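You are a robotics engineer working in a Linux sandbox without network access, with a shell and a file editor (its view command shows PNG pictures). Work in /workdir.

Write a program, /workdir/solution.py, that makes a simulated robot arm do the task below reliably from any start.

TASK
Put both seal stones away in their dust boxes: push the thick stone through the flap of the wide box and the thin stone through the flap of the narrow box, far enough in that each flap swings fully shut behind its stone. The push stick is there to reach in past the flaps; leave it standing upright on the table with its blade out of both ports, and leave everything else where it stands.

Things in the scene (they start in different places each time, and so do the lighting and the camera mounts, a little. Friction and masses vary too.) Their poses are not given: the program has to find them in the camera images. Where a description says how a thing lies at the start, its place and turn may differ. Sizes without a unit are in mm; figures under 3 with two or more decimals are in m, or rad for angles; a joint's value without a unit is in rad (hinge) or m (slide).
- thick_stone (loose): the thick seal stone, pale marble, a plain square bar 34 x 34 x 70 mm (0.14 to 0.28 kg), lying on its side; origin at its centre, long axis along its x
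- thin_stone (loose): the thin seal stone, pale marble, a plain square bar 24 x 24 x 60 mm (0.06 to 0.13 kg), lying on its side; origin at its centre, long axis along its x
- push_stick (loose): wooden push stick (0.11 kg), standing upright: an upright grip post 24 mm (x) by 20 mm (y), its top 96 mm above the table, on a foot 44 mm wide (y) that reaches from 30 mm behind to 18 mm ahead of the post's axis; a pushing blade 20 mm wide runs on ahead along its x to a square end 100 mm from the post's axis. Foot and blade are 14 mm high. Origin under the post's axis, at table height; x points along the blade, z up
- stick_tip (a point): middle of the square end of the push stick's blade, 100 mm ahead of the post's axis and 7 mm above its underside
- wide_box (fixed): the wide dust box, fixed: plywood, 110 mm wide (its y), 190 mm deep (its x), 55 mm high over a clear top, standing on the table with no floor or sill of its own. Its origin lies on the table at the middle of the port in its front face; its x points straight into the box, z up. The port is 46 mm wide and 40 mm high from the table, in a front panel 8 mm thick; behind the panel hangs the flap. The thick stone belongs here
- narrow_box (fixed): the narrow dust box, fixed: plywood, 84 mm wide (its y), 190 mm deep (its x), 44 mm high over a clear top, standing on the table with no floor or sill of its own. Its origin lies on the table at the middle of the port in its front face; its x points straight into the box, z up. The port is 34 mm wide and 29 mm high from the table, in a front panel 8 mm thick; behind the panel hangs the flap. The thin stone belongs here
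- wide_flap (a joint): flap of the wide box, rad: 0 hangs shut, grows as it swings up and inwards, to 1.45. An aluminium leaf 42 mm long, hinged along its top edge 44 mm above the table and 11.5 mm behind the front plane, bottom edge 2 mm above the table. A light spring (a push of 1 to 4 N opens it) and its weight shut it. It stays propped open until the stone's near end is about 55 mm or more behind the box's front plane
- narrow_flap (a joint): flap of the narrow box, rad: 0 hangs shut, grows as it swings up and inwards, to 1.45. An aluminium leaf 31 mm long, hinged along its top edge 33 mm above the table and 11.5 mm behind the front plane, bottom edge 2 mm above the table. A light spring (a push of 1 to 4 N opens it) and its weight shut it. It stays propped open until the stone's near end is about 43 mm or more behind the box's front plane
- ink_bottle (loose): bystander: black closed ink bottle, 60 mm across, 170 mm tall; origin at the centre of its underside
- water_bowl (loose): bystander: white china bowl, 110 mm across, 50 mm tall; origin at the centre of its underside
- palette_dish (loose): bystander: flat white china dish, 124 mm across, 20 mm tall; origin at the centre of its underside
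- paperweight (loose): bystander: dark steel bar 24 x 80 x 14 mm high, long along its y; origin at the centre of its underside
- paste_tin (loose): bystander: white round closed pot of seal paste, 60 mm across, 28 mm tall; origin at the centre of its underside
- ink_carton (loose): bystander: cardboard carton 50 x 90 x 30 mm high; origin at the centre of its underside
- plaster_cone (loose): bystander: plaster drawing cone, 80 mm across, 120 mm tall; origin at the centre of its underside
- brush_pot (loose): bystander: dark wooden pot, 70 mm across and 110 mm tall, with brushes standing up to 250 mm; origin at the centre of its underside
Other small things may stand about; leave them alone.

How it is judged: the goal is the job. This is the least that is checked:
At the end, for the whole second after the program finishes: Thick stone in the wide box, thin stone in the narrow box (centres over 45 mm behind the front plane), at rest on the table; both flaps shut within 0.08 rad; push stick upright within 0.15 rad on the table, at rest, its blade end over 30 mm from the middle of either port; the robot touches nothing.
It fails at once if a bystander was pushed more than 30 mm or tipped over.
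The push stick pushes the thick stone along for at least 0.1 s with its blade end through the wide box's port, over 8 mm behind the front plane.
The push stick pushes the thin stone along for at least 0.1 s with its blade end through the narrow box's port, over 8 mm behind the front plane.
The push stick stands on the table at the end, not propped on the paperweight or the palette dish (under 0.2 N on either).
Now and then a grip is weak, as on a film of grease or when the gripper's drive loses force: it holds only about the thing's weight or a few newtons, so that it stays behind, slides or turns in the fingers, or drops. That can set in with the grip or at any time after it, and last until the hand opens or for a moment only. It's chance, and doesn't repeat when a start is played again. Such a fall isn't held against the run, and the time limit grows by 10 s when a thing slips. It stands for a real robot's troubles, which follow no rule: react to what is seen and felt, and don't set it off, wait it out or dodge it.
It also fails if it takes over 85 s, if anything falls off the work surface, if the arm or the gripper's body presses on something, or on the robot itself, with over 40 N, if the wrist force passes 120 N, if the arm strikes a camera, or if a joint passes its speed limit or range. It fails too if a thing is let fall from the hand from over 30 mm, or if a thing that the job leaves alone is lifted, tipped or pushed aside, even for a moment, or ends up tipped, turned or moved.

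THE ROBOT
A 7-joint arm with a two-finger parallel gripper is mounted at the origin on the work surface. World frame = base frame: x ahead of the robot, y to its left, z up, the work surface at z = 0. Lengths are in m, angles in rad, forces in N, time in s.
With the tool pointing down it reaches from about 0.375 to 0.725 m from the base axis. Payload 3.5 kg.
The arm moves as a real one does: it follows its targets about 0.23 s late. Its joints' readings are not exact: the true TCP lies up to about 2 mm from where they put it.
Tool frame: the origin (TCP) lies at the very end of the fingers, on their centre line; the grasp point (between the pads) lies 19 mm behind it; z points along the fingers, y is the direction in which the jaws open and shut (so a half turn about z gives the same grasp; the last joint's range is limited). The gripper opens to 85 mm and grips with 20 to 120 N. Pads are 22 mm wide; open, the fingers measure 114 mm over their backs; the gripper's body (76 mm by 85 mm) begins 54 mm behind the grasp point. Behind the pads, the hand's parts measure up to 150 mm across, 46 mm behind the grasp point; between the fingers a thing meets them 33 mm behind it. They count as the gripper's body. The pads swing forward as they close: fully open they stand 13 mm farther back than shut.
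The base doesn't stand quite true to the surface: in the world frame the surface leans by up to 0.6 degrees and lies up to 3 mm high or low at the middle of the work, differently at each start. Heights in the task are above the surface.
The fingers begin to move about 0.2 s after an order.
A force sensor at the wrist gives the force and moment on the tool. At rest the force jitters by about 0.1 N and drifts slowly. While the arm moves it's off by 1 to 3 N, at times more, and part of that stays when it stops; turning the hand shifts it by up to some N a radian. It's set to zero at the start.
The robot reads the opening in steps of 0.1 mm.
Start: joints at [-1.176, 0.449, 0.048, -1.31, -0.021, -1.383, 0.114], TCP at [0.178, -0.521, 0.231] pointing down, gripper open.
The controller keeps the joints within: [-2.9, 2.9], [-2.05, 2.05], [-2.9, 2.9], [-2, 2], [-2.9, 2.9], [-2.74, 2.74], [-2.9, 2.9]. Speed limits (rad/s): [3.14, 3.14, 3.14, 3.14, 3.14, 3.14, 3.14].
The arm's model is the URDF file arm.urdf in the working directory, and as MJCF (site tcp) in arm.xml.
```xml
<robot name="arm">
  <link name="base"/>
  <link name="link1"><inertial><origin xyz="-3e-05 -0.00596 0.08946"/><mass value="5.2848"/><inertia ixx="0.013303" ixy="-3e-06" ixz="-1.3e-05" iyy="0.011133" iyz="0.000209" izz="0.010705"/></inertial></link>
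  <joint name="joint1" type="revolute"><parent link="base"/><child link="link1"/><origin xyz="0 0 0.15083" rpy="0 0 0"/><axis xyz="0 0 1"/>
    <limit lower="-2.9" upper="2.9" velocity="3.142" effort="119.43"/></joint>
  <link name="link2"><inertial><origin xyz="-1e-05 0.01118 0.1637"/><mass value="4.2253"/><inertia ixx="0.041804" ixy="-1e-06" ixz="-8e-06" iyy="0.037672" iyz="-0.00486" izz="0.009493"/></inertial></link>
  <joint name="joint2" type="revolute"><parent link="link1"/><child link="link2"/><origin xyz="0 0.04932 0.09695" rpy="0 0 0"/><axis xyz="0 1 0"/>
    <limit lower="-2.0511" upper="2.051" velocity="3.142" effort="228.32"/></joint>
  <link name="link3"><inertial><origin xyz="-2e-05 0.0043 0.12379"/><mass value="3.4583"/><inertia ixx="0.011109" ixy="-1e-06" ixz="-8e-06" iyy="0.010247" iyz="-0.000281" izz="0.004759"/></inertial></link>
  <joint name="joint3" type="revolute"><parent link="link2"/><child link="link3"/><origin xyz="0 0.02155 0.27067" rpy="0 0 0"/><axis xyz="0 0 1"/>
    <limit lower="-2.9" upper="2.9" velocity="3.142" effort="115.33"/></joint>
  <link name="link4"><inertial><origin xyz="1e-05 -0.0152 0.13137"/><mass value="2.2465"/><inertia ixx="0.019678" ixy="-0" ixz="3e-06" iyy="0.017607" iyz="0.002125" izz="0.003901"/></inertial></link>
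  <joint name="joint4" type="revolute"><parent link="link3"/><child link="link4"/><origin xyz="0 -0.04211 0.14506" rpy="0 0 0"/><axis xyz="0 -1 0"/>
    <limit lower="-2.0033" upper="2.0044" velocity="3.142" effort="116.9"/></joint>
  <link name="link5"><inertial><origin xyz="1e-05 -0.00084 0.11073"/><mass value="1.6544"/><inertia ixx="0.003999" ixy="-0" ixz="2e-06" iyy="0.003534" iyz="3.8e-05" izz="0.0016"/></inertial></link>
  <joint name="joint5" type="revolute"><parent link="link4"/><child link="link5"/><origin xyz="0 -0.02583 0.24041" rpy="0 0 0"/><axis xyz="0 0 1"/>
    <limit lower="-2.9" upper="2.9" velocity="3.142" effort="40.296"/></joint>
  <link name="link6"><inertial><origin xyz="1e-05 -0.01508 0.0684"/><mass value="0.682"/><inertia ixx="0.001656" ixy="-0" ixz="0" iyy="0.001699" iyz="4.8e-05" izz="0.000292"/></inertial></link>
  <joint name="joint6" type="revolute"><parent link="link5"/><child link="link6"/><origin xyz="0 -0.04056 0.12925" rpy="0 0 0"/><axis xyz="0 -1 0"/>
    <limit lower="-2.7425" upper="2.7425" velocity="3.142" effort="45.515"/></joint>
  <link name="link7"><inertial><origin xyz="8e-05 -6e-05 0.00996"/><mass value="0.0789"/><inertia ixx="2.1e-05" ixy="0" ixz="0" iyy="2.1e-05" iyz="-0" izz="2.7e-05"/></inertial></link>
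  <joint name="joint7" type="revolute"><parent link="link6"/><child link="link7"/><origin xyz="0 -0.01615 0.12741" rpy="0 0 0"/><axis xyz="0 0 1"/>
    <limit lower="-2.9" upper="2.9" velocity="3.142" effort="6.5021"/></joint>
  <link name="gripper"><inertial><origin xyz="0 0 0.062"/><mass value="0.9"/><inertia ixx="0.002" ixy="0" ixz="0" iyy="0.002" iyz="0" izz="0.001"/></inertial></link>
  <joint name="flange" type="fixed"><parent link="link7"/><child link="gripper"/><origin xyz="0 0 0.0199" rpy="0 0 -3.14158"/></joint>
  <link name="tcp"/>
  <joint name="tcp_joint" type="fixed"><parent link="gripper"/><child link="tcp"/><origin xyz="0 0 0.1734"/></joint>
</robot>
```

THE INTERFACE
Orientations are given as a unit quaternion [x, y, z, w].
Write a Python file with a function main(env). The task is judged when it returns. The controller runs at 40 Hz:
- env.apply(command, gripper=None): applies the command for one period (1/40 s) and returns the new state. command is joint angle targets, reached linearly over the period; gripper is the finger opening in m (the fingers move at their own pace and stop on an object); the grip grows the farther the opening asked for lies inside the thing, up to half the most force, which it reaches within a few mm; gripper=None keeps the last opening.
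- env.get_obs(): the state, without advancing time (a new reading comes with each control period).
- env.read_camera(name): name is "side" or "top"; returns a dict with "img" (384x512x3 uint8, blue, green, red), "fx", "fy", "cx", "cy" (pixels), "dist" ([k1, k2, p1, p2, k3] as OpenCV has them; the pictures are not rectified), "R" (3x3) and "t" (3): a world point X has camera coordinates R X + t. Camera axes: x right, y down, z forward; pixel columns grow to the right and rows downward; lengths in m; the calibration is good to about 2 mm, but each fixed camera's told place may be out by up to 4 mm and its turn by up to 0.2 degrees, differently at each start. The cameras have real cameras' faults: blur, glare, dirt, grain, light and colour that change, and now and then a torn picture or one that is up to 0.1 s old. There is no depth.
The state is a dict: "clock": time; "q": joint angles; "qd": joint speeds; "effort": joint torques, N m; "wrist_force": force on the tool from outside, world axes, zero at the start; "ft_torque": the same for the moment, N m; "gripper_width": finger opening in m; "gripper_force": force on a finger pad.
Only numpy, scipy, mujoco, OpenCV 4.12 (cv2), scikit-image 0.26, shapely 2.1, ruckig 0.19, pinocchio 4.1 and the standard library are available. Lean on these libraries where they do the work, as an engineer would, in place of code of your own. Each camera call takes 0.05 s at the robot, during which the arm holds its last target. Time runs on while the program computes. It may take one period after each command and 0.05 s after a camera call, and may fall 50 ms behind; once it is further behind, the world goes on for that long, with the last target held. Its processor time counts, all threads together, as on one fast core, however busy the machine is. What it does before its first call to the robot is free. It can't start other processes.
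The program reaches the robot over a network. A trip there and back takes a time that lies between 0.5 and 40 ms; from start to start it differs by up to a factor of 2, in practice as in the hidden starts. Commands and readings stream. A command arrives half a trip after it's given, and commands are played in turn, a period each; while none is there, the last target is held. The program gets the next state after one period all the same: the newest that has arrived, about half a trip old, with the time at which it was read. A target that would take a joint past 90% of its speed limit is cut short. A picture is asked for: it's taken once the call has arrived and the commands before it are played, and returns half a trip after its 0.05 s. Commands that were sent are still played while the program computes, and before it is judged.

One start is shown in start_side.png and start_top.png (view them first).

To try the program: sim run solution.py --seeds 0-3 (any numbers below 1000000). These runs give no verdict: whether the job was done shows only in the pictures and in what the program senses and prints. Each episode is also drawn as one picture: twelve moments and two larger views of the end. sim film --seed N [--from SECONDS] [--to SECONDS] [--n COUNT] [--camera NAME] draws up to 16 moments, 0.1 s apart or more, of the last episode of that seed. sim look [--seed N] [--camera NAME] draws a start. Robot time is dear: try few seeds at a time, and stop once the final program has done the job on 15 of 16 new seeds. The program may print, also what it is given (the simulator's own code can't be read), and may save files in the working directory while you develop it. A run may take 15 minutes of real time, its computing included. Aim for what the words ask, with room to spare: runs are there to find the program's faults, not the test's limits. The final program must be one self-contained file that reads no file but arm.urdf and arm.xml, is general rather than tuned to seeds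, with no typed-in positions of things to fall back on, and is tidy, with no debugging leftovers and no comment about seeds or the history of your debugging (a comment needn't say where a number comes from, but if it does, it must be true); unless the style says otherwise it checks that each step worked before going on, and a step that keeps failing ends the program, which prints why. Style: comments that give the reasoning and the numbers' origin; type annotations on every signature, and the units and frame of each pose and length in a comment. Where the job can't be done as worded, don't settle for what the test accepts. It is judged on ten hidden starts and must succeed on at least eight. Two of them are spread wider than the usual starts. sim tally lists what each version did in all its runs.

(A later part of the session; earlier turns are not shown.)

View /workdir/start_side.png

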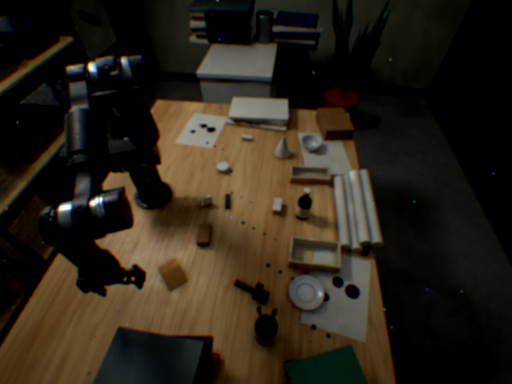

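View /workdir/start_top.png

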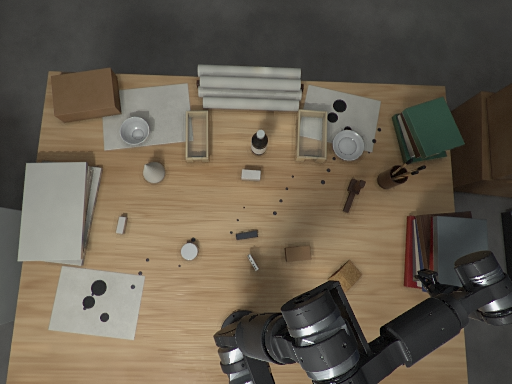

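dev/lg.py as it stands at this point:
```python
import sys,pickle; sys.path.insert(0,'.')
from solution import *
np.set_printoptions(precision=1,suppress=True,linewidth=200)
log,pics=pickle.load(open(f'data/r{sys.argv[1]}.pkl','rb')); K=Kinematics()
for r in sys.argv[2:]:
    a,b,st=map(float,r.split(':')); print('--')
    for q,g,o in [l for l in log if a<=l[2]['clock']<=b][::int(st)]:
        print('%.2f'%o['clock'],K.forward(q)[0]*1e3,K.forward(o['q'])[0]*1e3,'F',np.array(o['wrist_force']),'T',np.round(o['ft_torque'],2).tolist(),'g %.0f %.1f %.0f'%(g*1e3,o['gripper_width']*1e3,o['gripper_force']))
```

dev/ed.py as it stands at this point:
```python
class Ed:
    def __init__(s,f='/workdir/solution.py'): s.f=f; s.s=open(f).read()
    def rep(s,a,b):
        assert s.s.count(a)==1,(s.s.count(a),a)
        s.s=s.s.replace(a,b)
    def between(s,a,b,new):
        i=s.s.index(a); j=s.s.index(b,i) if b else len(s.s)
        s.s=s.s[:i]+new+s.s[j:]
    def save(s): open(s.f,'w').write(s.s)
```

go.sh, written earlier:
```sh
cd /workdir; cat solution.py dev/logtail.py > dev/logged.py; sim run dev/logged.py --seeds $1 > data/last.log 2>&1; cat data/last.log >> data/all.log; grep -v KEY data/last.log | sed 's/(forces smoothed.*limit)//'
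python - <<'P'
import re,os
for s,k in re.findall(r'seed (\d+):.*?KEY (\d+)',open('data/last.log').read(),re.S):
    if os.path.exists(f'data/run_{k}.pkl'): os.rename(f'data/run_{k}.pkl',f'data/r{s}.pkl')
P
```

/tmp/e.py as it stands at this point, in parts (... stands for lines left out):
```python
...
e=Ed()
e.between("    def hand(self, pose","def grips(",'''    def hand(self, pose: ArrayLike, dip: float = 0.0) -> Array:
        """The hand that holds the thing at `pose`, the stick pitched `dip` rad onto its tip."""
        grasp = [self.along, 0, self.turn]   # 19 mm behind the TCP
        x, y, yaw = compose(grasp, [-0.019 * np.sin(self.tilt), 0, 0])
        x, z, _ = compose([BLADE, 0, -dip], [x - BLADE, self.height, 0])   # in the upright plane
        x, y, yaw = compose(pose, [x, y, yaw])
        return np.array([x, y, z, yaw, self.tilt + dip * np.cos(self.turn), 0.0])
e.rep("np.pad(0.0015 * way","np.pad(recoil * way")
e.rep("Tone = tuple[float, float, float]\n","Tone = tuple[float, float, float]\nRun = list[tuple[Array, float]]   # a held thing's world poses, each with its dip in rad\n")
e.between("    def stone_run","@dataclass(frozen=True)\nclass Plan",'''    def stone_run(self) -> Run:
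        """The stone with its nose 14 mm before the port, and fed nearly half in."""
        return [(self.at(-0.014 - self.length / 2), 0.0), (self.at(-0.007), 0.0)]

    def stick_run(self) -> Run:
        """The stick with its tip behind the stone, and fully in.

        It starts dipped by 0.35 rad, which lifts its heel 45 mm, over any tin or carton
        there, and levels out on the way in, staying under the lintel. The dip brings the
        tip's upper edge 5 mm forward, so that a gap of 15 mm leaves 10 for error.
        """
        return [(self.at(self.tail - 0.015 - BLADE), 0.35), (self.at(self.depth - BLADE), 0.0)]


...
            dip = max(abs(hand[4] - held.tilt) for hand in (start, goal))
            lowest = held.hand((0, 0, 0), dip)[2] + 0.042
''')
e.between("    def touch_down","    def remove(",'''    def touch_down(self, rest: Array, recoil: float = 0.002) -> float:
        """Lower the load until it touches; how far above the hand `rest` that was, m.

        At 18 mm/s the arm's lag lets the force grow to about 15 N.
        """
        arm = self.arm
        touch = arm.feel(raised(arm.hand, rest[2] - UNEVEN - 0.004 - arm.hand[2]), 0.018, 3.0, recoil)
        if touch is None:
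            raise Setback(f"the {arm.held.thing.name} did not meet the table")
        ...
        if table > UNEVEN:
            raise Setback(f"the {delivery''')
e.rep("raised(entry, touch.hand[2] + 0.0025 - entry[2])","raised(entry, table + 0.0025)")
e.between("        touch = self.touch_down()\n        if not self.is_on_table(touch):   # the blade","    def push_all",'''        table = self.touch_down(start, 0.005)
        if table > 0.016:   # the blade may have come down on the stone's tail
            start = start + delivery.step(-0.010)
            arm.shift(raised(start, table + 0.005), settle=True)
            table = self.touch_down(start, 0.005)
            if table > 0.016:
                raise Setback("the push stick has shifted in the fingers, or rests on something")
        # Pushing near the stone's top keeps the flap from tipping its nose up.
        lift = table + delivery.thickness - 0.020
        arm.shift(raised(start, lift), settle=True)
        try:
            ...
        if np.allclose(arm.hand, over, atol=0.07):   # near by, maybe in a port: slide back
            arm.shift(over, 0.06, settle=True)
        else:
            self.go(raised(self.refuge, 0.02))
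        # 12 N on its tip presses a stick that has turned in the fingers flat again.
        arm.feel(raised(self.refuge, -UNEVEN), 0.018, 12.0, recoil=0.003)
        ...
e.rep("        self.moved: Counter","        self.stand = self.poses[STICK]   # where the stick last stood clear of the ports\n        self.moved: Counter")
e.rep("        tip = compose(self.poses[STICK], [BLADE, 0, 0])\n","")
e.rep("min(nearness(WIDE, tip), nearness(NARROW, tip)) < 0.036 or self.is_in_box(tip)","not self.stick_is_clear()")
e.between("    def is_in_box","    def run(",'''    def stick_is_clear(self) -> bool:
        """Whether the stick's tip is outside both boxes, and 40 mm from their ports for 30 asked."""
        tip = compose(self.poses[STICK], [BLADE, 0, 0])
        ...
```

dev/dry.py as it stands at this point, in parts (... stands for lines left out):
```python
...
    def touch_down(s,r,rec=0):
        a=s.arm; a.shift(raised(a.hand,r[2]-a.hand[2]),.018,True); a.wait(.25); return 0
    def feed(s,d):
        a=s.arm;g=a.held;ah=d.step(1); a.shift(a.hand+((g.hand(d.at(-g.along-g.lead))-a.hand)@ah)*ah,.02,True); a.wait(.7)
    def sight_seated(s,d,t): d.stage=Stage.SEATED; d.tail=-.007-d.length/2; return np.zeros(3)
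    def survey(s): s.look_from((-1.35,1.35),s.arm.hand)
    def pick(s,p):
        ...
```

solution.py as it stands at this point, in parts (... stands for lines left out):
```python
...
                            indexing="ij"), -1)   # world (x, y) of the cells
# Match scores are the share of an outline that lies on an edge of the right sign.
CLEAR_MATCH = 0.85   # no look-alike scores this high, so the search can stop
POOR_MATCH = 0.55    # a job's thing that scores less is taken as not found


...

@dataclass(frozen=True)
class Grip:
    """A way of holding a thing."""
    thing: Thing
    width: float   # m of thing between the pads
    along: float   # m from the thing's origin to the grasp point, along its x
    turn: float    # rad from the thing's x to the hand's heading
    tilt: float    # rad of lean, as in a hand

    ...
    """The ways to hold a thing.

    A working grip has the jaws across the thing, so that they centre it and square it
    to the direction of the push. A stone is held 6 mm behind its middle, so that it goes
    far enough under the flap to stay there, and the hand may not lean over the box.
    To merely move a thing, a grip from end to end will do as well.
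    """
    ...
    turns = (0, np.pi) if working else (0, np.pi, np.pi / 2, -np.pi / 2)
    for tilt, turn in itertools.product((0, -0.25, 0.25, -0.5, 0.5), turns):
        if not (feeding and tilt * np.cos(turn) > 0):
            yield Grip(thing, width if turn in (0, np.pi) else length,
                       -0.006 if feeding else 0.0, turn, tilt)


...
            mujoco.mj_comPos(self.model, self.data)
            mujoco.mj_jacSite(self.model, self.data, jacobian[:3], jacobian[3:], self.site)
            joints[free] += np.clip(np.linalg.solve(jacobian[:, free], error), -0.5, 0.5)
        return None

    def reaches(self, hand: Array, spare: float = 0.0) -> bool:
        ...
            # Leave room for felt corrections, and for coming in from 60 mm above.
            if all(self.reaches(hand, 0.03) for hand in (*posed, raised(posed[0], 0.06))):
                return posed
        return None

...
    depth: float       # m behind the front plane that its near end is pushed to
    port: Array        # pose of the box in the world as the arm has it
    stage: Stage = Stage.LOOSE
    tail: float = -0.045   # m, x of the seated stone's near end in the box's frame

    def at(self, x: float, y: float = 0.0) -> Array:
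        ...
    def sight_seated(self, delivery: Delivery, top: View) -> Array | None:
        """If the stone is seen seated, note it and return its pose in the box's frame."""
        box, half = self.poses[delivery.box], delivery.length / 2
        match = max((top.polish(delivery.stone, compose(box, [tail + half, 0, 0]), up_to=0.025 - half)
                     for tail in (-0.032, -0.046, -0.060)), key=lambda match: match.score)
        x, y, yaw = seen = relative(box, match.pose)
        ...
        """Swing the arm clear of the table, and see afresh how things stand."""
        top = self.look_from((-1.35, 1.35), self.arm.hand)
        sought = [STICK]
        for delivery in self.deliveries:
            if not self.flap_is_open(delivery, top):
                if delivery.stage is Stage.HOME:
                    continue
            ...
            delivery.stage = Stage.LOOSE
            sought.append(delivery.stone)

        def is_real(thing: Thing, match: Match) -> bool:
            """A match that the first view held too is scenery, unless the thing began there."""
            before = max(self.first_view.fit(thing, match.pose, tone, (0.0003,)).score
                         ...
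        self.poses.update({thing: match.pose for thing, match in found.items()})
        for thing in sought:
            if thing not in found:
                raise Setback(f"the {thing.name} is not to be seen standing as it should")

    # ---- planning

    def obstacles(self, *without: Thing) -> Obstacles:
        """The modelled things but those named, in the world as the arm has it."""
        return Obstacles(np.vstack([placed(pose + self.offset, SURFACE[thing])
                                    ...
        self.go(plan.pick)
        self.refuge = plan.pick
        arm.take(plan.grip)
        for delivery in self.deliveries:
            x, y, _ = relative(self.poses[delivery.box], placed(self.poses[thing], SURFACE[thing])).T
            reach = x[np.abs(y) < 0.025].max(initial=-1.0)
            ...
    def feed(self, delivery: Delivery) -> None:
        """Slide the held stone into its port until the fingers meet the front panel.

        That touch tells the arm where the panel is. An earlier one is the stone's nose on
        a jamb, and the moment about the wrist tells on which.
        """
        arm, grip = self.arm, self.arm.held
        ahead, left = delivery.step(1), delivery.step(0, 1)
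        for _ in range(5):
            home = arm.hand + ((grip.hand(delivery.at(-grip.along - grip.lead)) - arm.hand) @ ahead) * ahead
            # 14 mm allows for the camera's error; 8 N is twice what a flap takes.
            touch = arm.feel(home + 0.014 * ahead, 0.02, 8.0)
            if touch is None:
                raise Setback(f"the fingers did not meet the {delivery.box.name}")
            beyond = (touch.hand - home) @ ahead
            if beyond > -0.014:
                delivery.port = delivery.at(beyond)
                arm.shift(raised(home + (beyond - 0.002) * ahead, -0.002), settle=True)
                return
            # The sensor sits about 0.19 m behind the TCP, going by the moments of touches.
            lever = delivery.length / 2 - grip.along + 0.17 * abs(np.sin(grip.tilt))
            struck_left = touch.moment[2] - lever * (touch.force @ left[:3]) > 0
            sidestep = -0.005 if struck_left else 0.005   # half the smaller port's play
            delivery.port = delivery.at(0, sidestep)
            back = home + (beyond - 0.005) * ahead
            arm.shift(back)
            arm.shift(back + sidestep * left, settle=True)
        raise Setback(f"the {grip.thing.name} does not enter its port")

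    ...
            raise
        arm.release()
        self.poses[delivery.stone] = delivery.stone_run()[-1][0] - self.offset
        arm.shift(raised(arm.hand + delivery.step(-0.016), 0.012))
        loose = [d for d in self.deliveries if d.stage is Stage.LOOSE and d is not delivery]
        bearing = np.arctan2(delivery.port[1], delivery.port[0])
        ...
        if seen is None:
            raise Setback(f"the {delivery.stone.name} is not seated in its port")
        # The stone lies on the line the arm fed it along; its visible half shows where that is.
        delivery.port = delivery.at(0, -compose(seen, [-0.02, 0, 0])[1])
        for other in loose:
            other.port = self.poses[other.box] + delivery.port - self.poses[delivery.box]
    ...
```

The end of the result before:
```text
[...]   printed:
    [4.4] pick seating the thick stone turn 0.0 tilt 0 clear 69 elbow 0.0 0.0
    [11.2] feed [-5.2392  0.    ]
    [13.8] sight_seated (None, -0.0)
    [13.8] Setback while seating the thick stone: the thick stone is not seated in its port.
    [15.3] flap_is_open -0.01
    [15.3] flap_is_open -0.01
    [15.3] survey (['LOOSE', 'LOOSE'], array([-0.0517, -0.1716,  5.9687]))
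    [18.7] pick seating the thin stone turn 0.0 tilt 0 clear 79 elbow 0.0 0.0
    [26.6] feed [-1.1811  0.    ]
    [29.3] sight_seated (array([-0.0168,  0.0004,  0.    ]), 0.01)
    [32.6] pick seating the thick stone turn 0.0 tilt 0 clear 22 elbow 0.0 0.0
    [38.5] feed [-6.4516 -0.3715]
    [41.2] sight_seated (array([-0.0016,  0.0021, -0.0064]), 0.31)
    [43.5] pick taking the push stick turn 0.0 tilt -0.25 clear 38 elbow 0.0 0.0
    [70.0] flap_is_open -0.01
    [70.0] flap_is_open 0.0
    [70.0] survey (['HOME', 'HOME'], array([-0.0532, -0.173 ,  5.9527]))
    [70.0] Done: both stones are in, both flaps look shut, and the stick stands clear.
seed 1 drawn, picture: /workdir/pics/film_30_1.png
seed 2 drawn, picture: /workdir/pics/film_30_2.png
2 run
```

```bash
cd /workdir; python dev/lg.py 2 43.5:70:14 | cut -c1-130
```

View /workdir/pics/film_30_2.png

```text
--
43.50 [ 489.9 -345.1   62.7] [ 490.3 -345.1   63.1] F [-0.2  1.2  4.1] T [0.16, 0.04, -0.01] g 10 19.2 59
43.85 [ 489.9 -345.1  107.3] [ 487.6 -343.6   66.4] F [-0.5  0.9 -3. ] T [0.14, 0.26, -0.0] g 10 19.2 59
44.20 [ 495.9 -331.3  133.6] [ 489.5 -344.3  121.4] F [-0.2  0.2 -0.6] T [0.08, 0.19, -0.01] g 10 19.2 59
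44.55 [ 524.8 -242.1  133.6] [ 506.  -302.5  133.4] F [-1.2  0.1 -1.5] T [0.02, 0.13, -0.0] g 10 19.2 59
44.90 [ 531.9 -207.2  128.5] [ 530.7 -223.4  133.4] F [-0.5  1.  -0.8] T [0.06, -0.09, -0.01] g 10 19.2 59
45.25 [ 531.9 -207.2  121.6] [ 532.1 -208.   123.7] F [-0.5  0.7 -1.2] T [-0.01, -0.09, -0.02] g 10 19.2 59
45.60 [ 531.9 -207.2  118.2] [ 532.4 -207.1  121.7] F [-0.1  0.5 -1.3] T [-0.02, -0.09, -0.0] g 10 19.2 59
45.95 [ 531.9 -207.2  112. ] [ 532.2 -207.2  116.1] F [-0.   0.8 -1.2] T [-0.02, -0.09, 0.0] g 10 19.2 59
46.30 [ 531.9 -207.2  105.7] [ 531.9 -207.2  109.7] F [ 0.1  0.5 -1.5] T [0.0, -0.08, -0.0] g 10 19.2 59
46.65 [ 531.9 -207.2   99.4] [ 531.9 -207.2  103.4] F [ 0.   0.8 -1.5] T [-0.01, -0.11, 0.0] g 10 19.2 59
47.00 [ 531.9 -207.2   93.1] [ 531.9 -207.1   97.1] F [ 0.5  0.4 -1.2] T [-0.02, -0.11, 0.0] g 10 19.2 59
47.35 [ 531.9 -207.2   97.6] [ 531.6 -207.4   92.3] F [-1.   1.3  6.9] T [0.16, -0.15, 0.02] g 10 19.2 60
47.70 [ 531.9 -207.2   96.6] [ 530.8 -207.2   94.9] F [-0.1  1.  -0.7] T [-0.02, -0.09, -0.01] g 10 19.2 59
48.05 [ 532.6 -207.3   96.4] [ 531.6 -207.4   96.4] F [ 0.2  0.9 -1.1] T [-0.01, -0.1, -0.0] g 10 19.2 59
48.40 [ 544.1 -209.5   93. ] [ 537.9 -208.6   95.9] F [ 0.3  0.6 -0.5] T [-0.0, 0.2, 0.0] g 10 19.2 59
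48.75 [ 555.6 -211.7   89.6] [ 547.9 -210.2   91.8] F [-2.1  1.6 -1.5] T [0.12, 0.59, 0.0] g 10 19.2 59
49.10 [ 567.1 -214.    86.2] [ 560.  -212.5   88.5] F [-1.5  1.2 -0.9] T [0.04, 0.3, -0.02] g 10 19.2 59
49.45 [ 578.7 -216.2   82.8] [ 571.6 -214.6   85.4] F [-0.4  0.7 -1.8] T [0.03, 0.23, -0.01] g 10 19.2 59
49.80 [ 590.2 -218.4   79.4] [ 583.2 -217.1   82.9] F [-0.7  1.3 -1.4] T [0.05, 0.26, -0.01] g 10 19.2 59
50.15 [ 601.7 -220.6   76. ] [ 594.4 -219.4   78.5] F [-0.5  1.  -1. ] T [0.05, 0.27, -0.01] g 10 19.2 59
50.50 [ 613.2 -222.8   72.6] [ 605.9 -221.4   74.7] F [-0.9  1.3 -1.5] T [0.04, 0.32, -0.0] g 10 19.2 59
50.85 [ 624.8 -225.1   69.2] [ 617.4 -223.5   71.1] F [-0.5  1.4 -2.3] T [0.1, 0.45, -0.0] g 10 19.2 59
51.20 [ 629.6 -226.    67.8] [ 627.7 -225.6   68.2] F [-0.8  0.9 -2.7] T [0.1, 0.46, -0.0] g 10 19.2 59
51.55 [ 620.3 -224.2   70.5] [ 629.4 -225.9   67.8] F [ 0.2  0.4 -2.4] T [0.05, 0.37, -0.01] g 10 19.2 59
51.90 [ 591.1 -218.6   79.1] [ 608.7 -221.8   71.1] F [0.5 1.2 0.4] T [-0.02, -0.15, -0.01] g 10 19.2 59
52.25 [ 562.  -213.    87.7] [ 580.5 -216.7   79.8] F [ 0.7  1.  -0.2] T [-0.03, -0.11, -0.03] g 10 19.2 59
52.60 [ 533.6 -207.5   96.1] [ 551.9 -211.5   88.1] F [-0.6  0.6 -0.5] T [-0.01, -0.02, -0.01] g 10 19.2 59
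52.95 [ 531.9 -207.2  120.8] [ 533.2 -208.    96.6] F [ 0.1  0.3 -2.1] T [-0.03, -0.08, -0.02] g 10 19.2 59
53.30 [ 533.8 -200.8  168.6] [ 532.9 -207.6  148. ] F [-0.9 -0.1 -0.2] T [-0.03, -0.09, -0.01] g 10 19.2 59
53.65 [554.8 -95.4 168.6] [ 544.3 -166.8  168.3] F [ 0.7  0.9 -1.4] T [-0.1, -0.1, 0.0] g 10 19.2 59
54.00 [553.8  25.4 168.6] [558.4 -51.8 169.7] F [-0.1 -0.4 -1.6] T [-0.03, -0.11, -0.02] g 10 19.2 59
54.35 [528.4 138.1 168.6] [547.9  69.9 169.7] F [-0.4  0.1 -1.6] T [0.01, -0.12, -0.0] g 10 19.2 59
54.70 [521.4 157.5 144.4] [525.3 151.  166.8] F [ 0.2  1.4 -1. ] T [0.07, -0.07, -0.01] g 10 19.2 59
55.05 [521.4 157.5 131.6] [521.7 157.4 136.8] F [ 0.1  0.9 -1.9] T [-0.02, -0.1, -0.0] g 10 19.2 59
55.40 [521.4 157.5 128.7] [521.6 157.5 131.7] F [ 0.   0.8 -1. ] T [-0.01, -0.08, -0.01] g 10 19.2 59
55.75 [521.4 157.5 122.5] [521.4 157.5 126.4] F [ 0.   0.7 -1. ] T [-0.02, -0.1, 0.01] g 10 19.2 59
56.10 [521.4 157.5 116.2] [521.4 157.5 120.2] F [ 0.   0.6 -1. ] T [-0.01, -0.09, 0.0] g 10 19.2 59
56.45 [521.4 157.5 110. ] [521.4 157.5 113.9] F [ 0.   1.4 -1.4] T [-0.02, -0.09, 0.0] g 10 19.2 59
56.80 [521.4 157.5 103.7] [521.4 157.5 107.7] F [ 0.   0.5 -1.2] T [0.0, -0.09, 0.0] g 10 19.2 59
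57.15 [521.4 157.5  97.4] [521.4 157.5 101.4] F [-0.1  0.9 -1.3] T [-0.01, -0.08, 0.0] g 10 19.2 59
57.50 [521.4 157.5  91.2] [521.4 157.5  95.2] F [-0.7  1.1  1.2] T [-0.0, -0.05, 0.01] g 10 19.2 59
57.85 [521.4 157.5 100.1] [520.2 157.   95.6] F [-0.3  0.8 -0.8] T [-0.01, -0.09, -0.01] g 10 19.2 59
58.20 [521.4 157.5 108.9] [521.2 157.5 105.2] F [-0.2  0.8 -1.5] T [-0.02, -0.11, -0.0] g 10 19.2 59
58.55 [524.5 157.  108. ] [521.3 157.6 108.6] F [ 0.   0.8 -1.2] T [-0.02, -0.08, -0.01] g 10 19.2 59
58.90 [536.  155.1 104.4] [528.3 156.  107.1] F [-1.3  1.2 -1.2] T [0.04, 0.08, -0.02] g 10 19.2 59
59.25 [547.5 153.2 100.9] [540.  154.2 103.2] F [-1.2  1.3 -0.7] T [0.03, 0.25, 0.01] g 10 19.2 59
59.60 [559.  151.3  97.4] [551.7 152.3  99.6] F [-0.8  0.9 -0.7] T [0.04, 0.2, -0.01] g 10 19.2 59
59.95 [570.5 149.4  93.8] [563.3 150.4  96.3] F [-0.8  1.1 -1.1] T [0.03, 0.24, -0.02] g 10 19.2 59
60.30 [582.  147.5  90.3] [575.  148.6  93.6] F [-0.8  0.8 -1.4] T [0.04, 0.29, -0.02] g 10 19.2 59
60.65 [593.5 145.5  86.8] [586.3 146.6  89.5] F [-0.3  1.2 -0.5] T [0.05, 0.29, -0.01] g 10 19.2 59
61.00 [605.  143.6  83.3] [597.7 144.7  85.5] F [-1.3  1.  -1.3] T [0.06, 0.35, 0.01] g 10 19.2 59
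61.35 [615.4 141.9  80. ] [609.1 142.9  81.8] F [-0.8  1.  -2.3] T [0.08, 0.47, -0.01] g 10 19.1 59
61.70 [615.4 141.9  80. ] [615.  142.   80.1] F [-0.8  0.9 -2.1] T [0.08, 0.47, 0.01] g 10 19.1 59
62.05 [591.5 145.9  87.4] [606.5 142.7  79.6] F [ 0.7  0.9 -3.2] T [0.06, 0.28, 0.0] g 10 19.1 59
62.40 [562.1 150.7  96.4] [579.5 148.   87.7] F [-0.6  0.9 -2.1] T [0.06, 0.31, -0.01] g 10 19.1 59
62.75 [532.8 155.6 105.4] [550.7 152.9  97.1] F [-0.2  0.7 -1.3] T [0.02, 0.0, 0.01] g 10 19.1 60
63.10 [521.4 157.5 112.8] [526.4 157.6 106. ] F [-0.1  0.6 -0.5] T [-0.02, -0.06, -0.01] g 10 19.1 60
63.45 [521.6 151.4 148.6] [522.1 157.7 132.1] F [0.5 0.4 0.1] T [-0.01, -0.08, -0.01] g 10 19.1 60
63.80 [516.9  56.3 148.6] [521.8 118.4 148.5] F [-0.8  1.5 -1.3] T [0.04, -0.07, 0.01] g 10 19.1 60
64.15 [507.5 -45.5 148.6] [514.9  18.8 149.6] F [-0.   0.3 -1.3] T [-0.01, -0.0, -0.02] g 10 19.1 60
64.50 [ 503.8 -148.9  148.6] [505.9 -82.4 149.5] F [ 0.4  0.4 -0.4] T [0.04, 0.07, -0.01] g 10 19.1 60
64.85 [ 500.4 -264.   148.6] [ 502. -189.  150.] F [-0.1  2.1 -0.4] T [0.07, 0.12, 0.0] g 10 19.1 60
65.20 [ 489.9 -344.8  146.7] [ 493.3 -304.7  150.1] F [-1.4  0.5 -1.3] T [0.06, 0.12, -0.02] g 10 19.1 60
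65.55 [ 489.9 -345.1   86.3] [ 490.9 -343.6  126.1] F [-1.2  0.8 -1.3] T [0.1, 0.19, -0.01] g 10 19.1 60
65.90 [ 489.9 -345.1   82.7] [ 490.4 -344.8   86.8] F [ 0.3  0.3 -1.3] T [0.13, 0.21, -0.01] g 10 19.1 60
66.25 [ 489.9 -345.1   78.5] [ 490.6 -344.4   82.1] F [-0.1  0.4 -1.4] T [0.11, 0.19, -0.0] g 10 19.1 60
66.60 [ 489.9 -345.1   72.2] [ 490.1 -344.9   76.2] F [ 0.1  1.2 -1.1] T [0.11, 0.2, -0.01] g 10 19.1 60
66.95 [ 489.9 -345.1   65.9] [ 490.  -344.9   69.9] F [-0.2  0.8 -1.1] T [0.12, 0.19, -0.01] g 10 19.1 60
67.30 [ 489.9 -345.1   59.6] [ 490.  -344.9   63.6] F [ 0.4  0.3 -0.9] T [0.12, 0.2, -0.02] g 10 19.1 60
67.65 [ 490.6 -345.4   66. ] [ 491.1 -345.8   63.1] F [0.7 0.6 7.5] T [0.21, -0.24, 0.0] g 10 19.1 61
68.00 [ 490.6 -345.4   66. ] [ 489.5 -344.9   64. ] F [0.  0.6 0.1] T [0.08, 0.13, -0.01] g 44 35.0 0
68.35 [ 490.6 -345.4   98. ] [ 490.1 -345.2   70.1] F [ 0.3  0.4 -0.5] T [0.07, 0.15, -0.02] g 44 44.0 0
68.70 [ 486.9 -347.8  116.6] [ 491.1 -345.6  109.8] F [-0.1  1.2  0.7] T [0.08, 0.12, -0.01] g 44 44.0 0
69.05 [ 350.  -409.7  137.7] [ 452.3 -368.7  122.9] F [2.  0.9 0.9] T [0.12, 0.03, 0.0] g 44 44.0 0
69.40 [ 140.5 -421.8  171.2] [ 264.4 -428.3  152.4] F [-1.   1.8 -2.1] T [0.01, 0.05, -0.01] g 44 44.0 0
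69.75 [  92.  -409.8  180. ] [ 111.4 -418.7  177.4] F [-0.4 -0.   1.1] T [0.03, 0.09, 0.01] g 44 44.0 0
```

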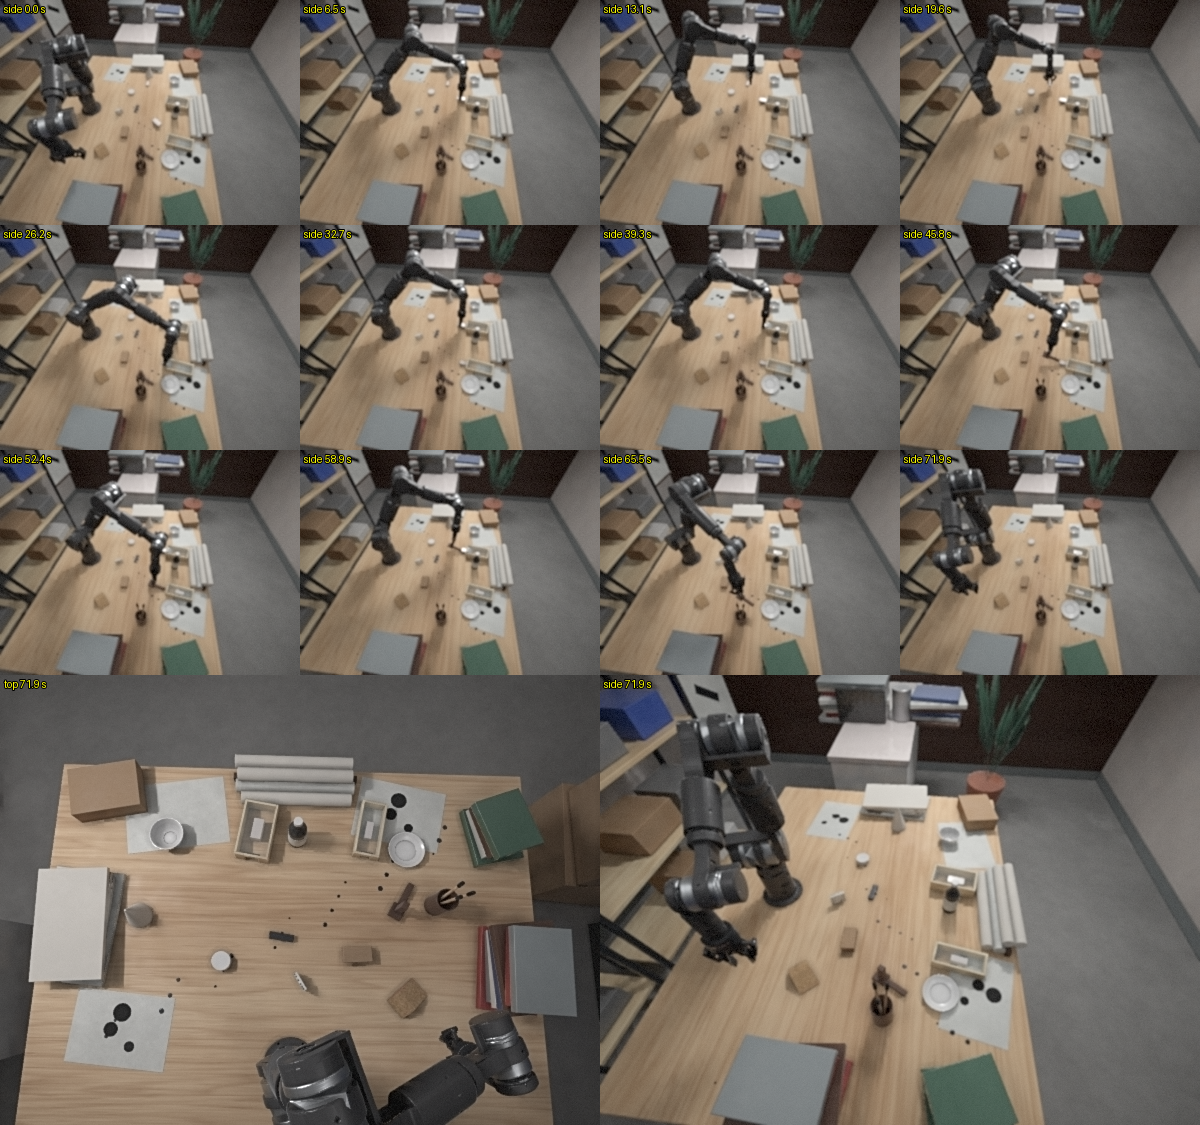

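```bash
cd /workdir; cat > /tmp/e.py <<'E'
import sys; sys.path.insert(0,'dev')
from ed import Ed
e=Ed()
e.rep("    along: float   # m from the thing's origin to the grasp point, along its x\n","")
e.rep('"""A way of holding a thing."""','"""A way of holding a thing, with the grasp point over its origin."""')
e.rep('''        grasp = [self.along, 0, self.turn]   # 19 mm behind the TCP
        x, y, yaw = compose(grasp, [-0.019 * np.sin(self.tilt), 0, 0])
''','''        # The TCP, in the thing's frame, lies 19 mm beyond the grasp point.
        x, y, yaw = compose([0, 0, self.turn], [-0.019 * np.sin(self.tilt), 0, 0])
''')
e.rep('''A stone is held 6 mm behind its middle, so that it goes
    far enough under the flap to stay there, and the hand may not lean over the box.''','''With a stone, the hand may not lean towards the box.''')
e.rep('''else length,
                       -0.006 if feeding else 0.0, turn, tilt)''','''else length, turn, tilt)''')
e.rep("tail: float = -0.045","tail: float = -0.060")
e.rep('''and fed nearly half in."""''','''and fed in as far as the pads let it."""''')
e.rep("self.at(-0.007), 0.0","self.at(-0.011), 0.0")
e.rep("dipped by 0.35 rad, which lifts its heel 45 mm","dipped by 0.4 rad, which lifts its heel 50 mm")
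e.rep("BLADE), 0.35)","BLADE), 0.4)")
e.between("        match = max((top.polish(delivery.stone","            return None",'''        # Only the 35 mm nearest the tail are sure to be in the open.
        match = max((top.polish(delivery.stone, compose(box, [nose - half, 0, 0]), up_to=0.035 - half)
                     for nose in (0.005, 0.020)), key=lambda match: match.score)
        x, y, yaw = seen = relative(box, match.pose)
        # The nose must be 3 mm in. The port's play allows no more shift or turn than this.
        if match.score < GOOD_MATCH or x + half < 0.003 or abs(y) > 0.011 or abs(yaw) > 0.25:
''')
e.rep("POOR_MATCH = 0.55 ","GOOD_MATCH = 0.70    # asked of a part of an outline, which chance matches more easily\nPOOR_MATCH = 0.55 ")
e.between("        for delivery in self.deliveries:\n            if not self.flap_is_open","        def is_real",'''        propped = []
        for delivery in self.deliveries:
            if self.sight_seated(delivery, top) is not None:
                continue
            if self.flap_is_open(delivery, top) and delivery.stage is not Stage.LOOSE:
                propped.append(delivery)
            elif delivery.stage is not Stage.HOME:
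                delivery.stage = Stage.LOOSE
                sought.append(delivery.stone)

''')
e.rep('''standing as it should")
''','''standing as it should")
        for delivery in propped:   # unless the blade does it, the stone props the flap
            if self.stick_is_clear([delivery.box]):
                delivery.stage = Stage.SEATED
''')
e.between("    def stick_is_clear","    def run(","")
e.rep("    # ---- planning\n",'''    def stick_is_clear(self, boxes: Sequence[Thing] = (WIDE, NARROW)) -> bool:
        """Whether the stick's tip is outside the boxes, and 40 mm (30 asked) from their ports."""
        tip = compose(self.poses[STICK], [BLADE, 0, 0])
        places = (relative(self.poses[box], tip) for box in boxes)
        return all(np.hypot(min(x, 0), y) > 0.040 for x, y, _ in places)

    # ---- planning
''')
e.between('''        That touch tells the arm''',"            # The sensor sits",'''        That touch tells the arm where the panel is. An earlier one is the stone's nose on
        a jamb, and the moment about the upright tells on which.
        """
        arm, grip = self.arm, self.arm.held
        ahead, left = delivery.step(1), delivery.step(0, 1)
        nose = delivery.length / 2 - grip.lead   # m of stone ahead of the pads
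        for _ in range(5):
            home = arm.hand + ((grip.hand(delivery.at(-grip.lead)) - arm.hand) @ ahead) * ahead
            # 14 mm allows for the camera's error; 8 N is twice what a flap takes.
            touch = arm.feel(home + 0.014 * ahead, 0.022, 8.0)
            if touch is None:
                raise Setback(f"the fingers did not meet the {delivery.box.name}")
            beyond = (touch.hand - home) @ ahead
            entered = beyond > -0.014
            if entered and beyond < 0.016 - nose:   # the nose could touch here too: is a lintel above?
                arm.shift(home + (beyond - 0.003) * ahead, settle=True)
                entered = arm.feel(raised(arm.hand, 0.010), 0.018, 6.0) is not None
            if entered:
                delivery.port = delivery.at(beyond)
                # The flap would shove a deeper stone back askew, so leave the nose just at it.
                back = max(nose - 0.013, 0.002)
                arm.shift(raised(home + (beyond - back) * ahead, -0.002), settle=True)
                return
''')
e.rep("delivery.length / 2 - grip.along + 0.17","delivery.length / 2 + 0.17")
e.rep("arm.hand + delivery.step(-0.016), 0.012","arm.hand + delivery.step(-0.010), 0.012")
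e.rep("compose(seen, [-0.02, 0, 0])","compose(seen, [-0.015, 0, 0])")
e.rep("rest: Array, recoil: float = 0.002) -> float:","rest: Array, speed: float = 0.018, recoil: float = 0.002) -> float:")
e.rep("0.018, 3.0, recoil)","speed, 3.0, recoil)")
e.s=e.s.replace("self.touch_down(start, 0.005)","self.touch_down(start, speed=0.025, recoil=0.005)")
e.rep("delivery.thickness - 0.020","delivery.thickness - 0.019")
e.rep("self.go(raised(self.refuge, 0.02))","self.go(raised(self.refuge, UNEVEN))")
e.save()
E
python /tmp/e.py; OMP_NUM_THREADS=1 bash -c "sed -i 's/-g.along-g.lead/-g.lead/; s/d.tail=-.007-d.length\/2/d.tail=.01-d.length/' dev/dry.py; python dev/dry.py"; bash dev/go.sh 3-6
cat > dev/ends.py <<'E'
import re,cv2,numpy as np
im=[]
for s,f in re.findall(r'seed (\d+) drawn, picture: (\S+)',open('data/last.log').read()):
    i=cv2.imread(f)[745:1025,90:530]; i=cv2.resize(i,None,fx=1.7,fy=1.7,interpolation=cv2.INTER_CUBIC); cv2.putText(i,s,(5,25),0,.9,(0,0,255),2); im.append(i)
im+=[im[0]*0]*(len(im)%2)
cv2.imwrite('/tmp/ends.png',np.vstack([np.hstack(im[i:i+2]) for i in range(0,len(im),2)]))
E
python dev/ends.py
```

View /tmp/ends.png

```text
seed 3: ran (55.78 s, 1.63 s of it while the program computed)
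  peaks : {'wrist_N': 20.87, 'joint_speed': 0.54}
  printed:
    [4.1] pick seating the thin stone turn 0.0 tilt 0 clear 35 elbow 0.0 0.0
    [11.6] feed [0.377 0.   ]
    [14.2] sight_seated (array([-0.0187, -0.0025, -0.0155]), 0.0)
    [16.8] pick seating the thick stone turn 0.0 tilt 0 clear 38 elbow 0.0 0.0
    [24.3] feed [1.0076 2.179 ]
    [26.8] sight_seated (array([-0.0215, -0.0007, -0.0514]), -0.01)
    [29.2] pick taking the push stick turn 0.0 tilt 0 clear 52 elbow 0.0 0.0
    [53.8] sight_seated (None, 0.01)
    [53.8] flap_is_open 0.01
    [53.8] sight_seated (None, 0.01)
    [53.8] flap_is_open 0.01
    [53.8] survey (['HOME', 'HOME'], array([-0.0158, -0.1162,  0.9149]))
    [53.8] Done: both stones are in, both flaps look shut, and the stick stands clear.
seed 4: ran (57.29 s, 1.5 s of it while the program computed)
  peaks : {'wrist_N': 17.26, 'joint_speed': 0.63}
  printed:
    [4.2] pick seating the thin stone turn 0.0 tilt 0 clear 41 elbow 0.0 0.0
    [10.5] feed [ 7.3191 -0.    ]
    [13.1] sight_seated (array([-0.0205, -0.003 ,  0.0155]), -0.03)
    [15.7] pick seating the thick stone turn 0.0 tilt 0 clear 32 elbow 0.0 0.0
    [22.3] feed [3.0801 3.5508]
    [24.9] sight_seated (array([-0.0265,  0.0003, -0.045 ]), 0.02)
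    [28.2] pick taking the push stick turn 0.0 tilt 0 clear 37 elbow -0.6 0.0
    [55.3] sight_seated (None, 0.01)
    [55.3] flap_is_open 0.01
    [55.3] sight_seated (None, -0.03)
    [55.3] flap_is_open -0.03
    [55.3] survey (['HOME', 'HOME'], array([-0.2278,  0.1284,  4.1264]))
    [55.3] Done: both stones are in, both flaps look shut, and the stick stands clear.
seed 5: ran (55.36 s, 1.47 s of it while the program computed)
  peaks : {'wrist_N': 22.95, 'joint_speed': 0.63}
  printed:
    [4.5] pick seating the thick stone turn 0.0 tilt 0 clear 1000 elbow 0.0 0.0
    [11.7] feed [ 5.1945 -0.    ]
    [14.1] sight_seated (array([-0.022 ,  0.001 ,  0.0257]), 0.03)
    [16.7] pick seating the thin stone turn 0.0 tilt 0 clear 18 elbow 0.0 0.0
    [23.1] feed [ 2.3729 -0.1083]
    [25.6] sight_seated (array([-0.0209, -0.0018, -0.0696]), 0.0)
    [28.0] pick taking the push stick turn 0.0 tilt 0 clear 85 elbow 0.0 0.0
    [53.5] sight_seated (None, -0.0)
    [53.5] flap_is_open -0.0
    [53.5] sight_seated (None, -0.01)
    [53.5] flap_is_open -0.01
    [53.5] survey (['HOME', 'HOME'], array([-0.0315, -0.077 ,  6.3596]))
    [53.5] Done: both stones are in, both flaps look shut, and the stick stands clear.
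seed 6: ran (57.77 s, 1.52 s of it while the program computed)
  peaks : {'wrist_N': 18.09, 'joint_speed': 0.61}
  printed:
    [4.5] pick seating the thick stone turn 0.0 tilt 0 clear 90 elbow 0.0 0.0
    [11.6] feed [2.7433 0.    ]
    [14.2] sight_seated (array([-0.022 ,  0.0001,  0.0193]), -0.02)
    [16.7] pick seating the thin stone turn 0.0 tilt 0 clear 81 elbow 0.0 0.0
    [24.3] feed [3.2028 0.263 ]
    [27.0] sight_seated (array([-0.0175, -0.0001,  0.0851]), -0.03)
    [29.6] pick taking the push stick turn 0.0 tilt 0 clear 104 elbow 0.0 0.0
    [55.8] sight_seated (None, -0.03)
    [55.8] flap_is_open -0.03
    [55.8] sight_seated (None, -0.01)
    [55.8] flap_is_open -0.01
    [55.8] survey (['HOME', 'HOME'], array([-0.2213, -0.1489,  4.5952]))
    [55.8] Done: both stones are in, both flaps look shut, and the stick stands clear.
seed 3 drawn, picture: /workdir/pics/film_34_3.png
seed 4 drawn, picture: /workdir/pics/film_34_4.png
seed 5 drawn, picture: /workdir/pics/film_34_5.png
seed 6 drawn, picture: /workdir/pics/film_34_6.png
4 run
multiprocessing.pool.RemoteTraceback: 
"""
Traceback (most recent call last):
  File "/workdir/dev/dry.py", line 25, in one
    while j.advance(): pass
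          ~~~~~~~~~^^
  File "/workdir/solution.py", line 1195, in advance
    self.push_all(seated, plan)
    ~~~~~~~~~~~~~^^^^^^^^^^^^^^
  File "/workdir/solution.py", line 1121, in push_all
    self.push(delivery, start, end)
    ~~~~~~~~~^^^^^^^^^^^^^^^^^^^^^^
  File "/workdir/solution.py", line 1090, in push
    table = self.touch_down(start, speed=0.025, recoil=0.005)
TypeError: J.touch_down() got an unexpected keyword argument 'speed'
"""

The above exception was the direct cause of the following exception:

Traceback (most recent call last):
  File "/workdir/dev/dry.py", line 30, in <module>
    R=Pool(4).map(one,seeds)
TypeError: J.touch_down() got an unexpected keyword argument 'speed'
```

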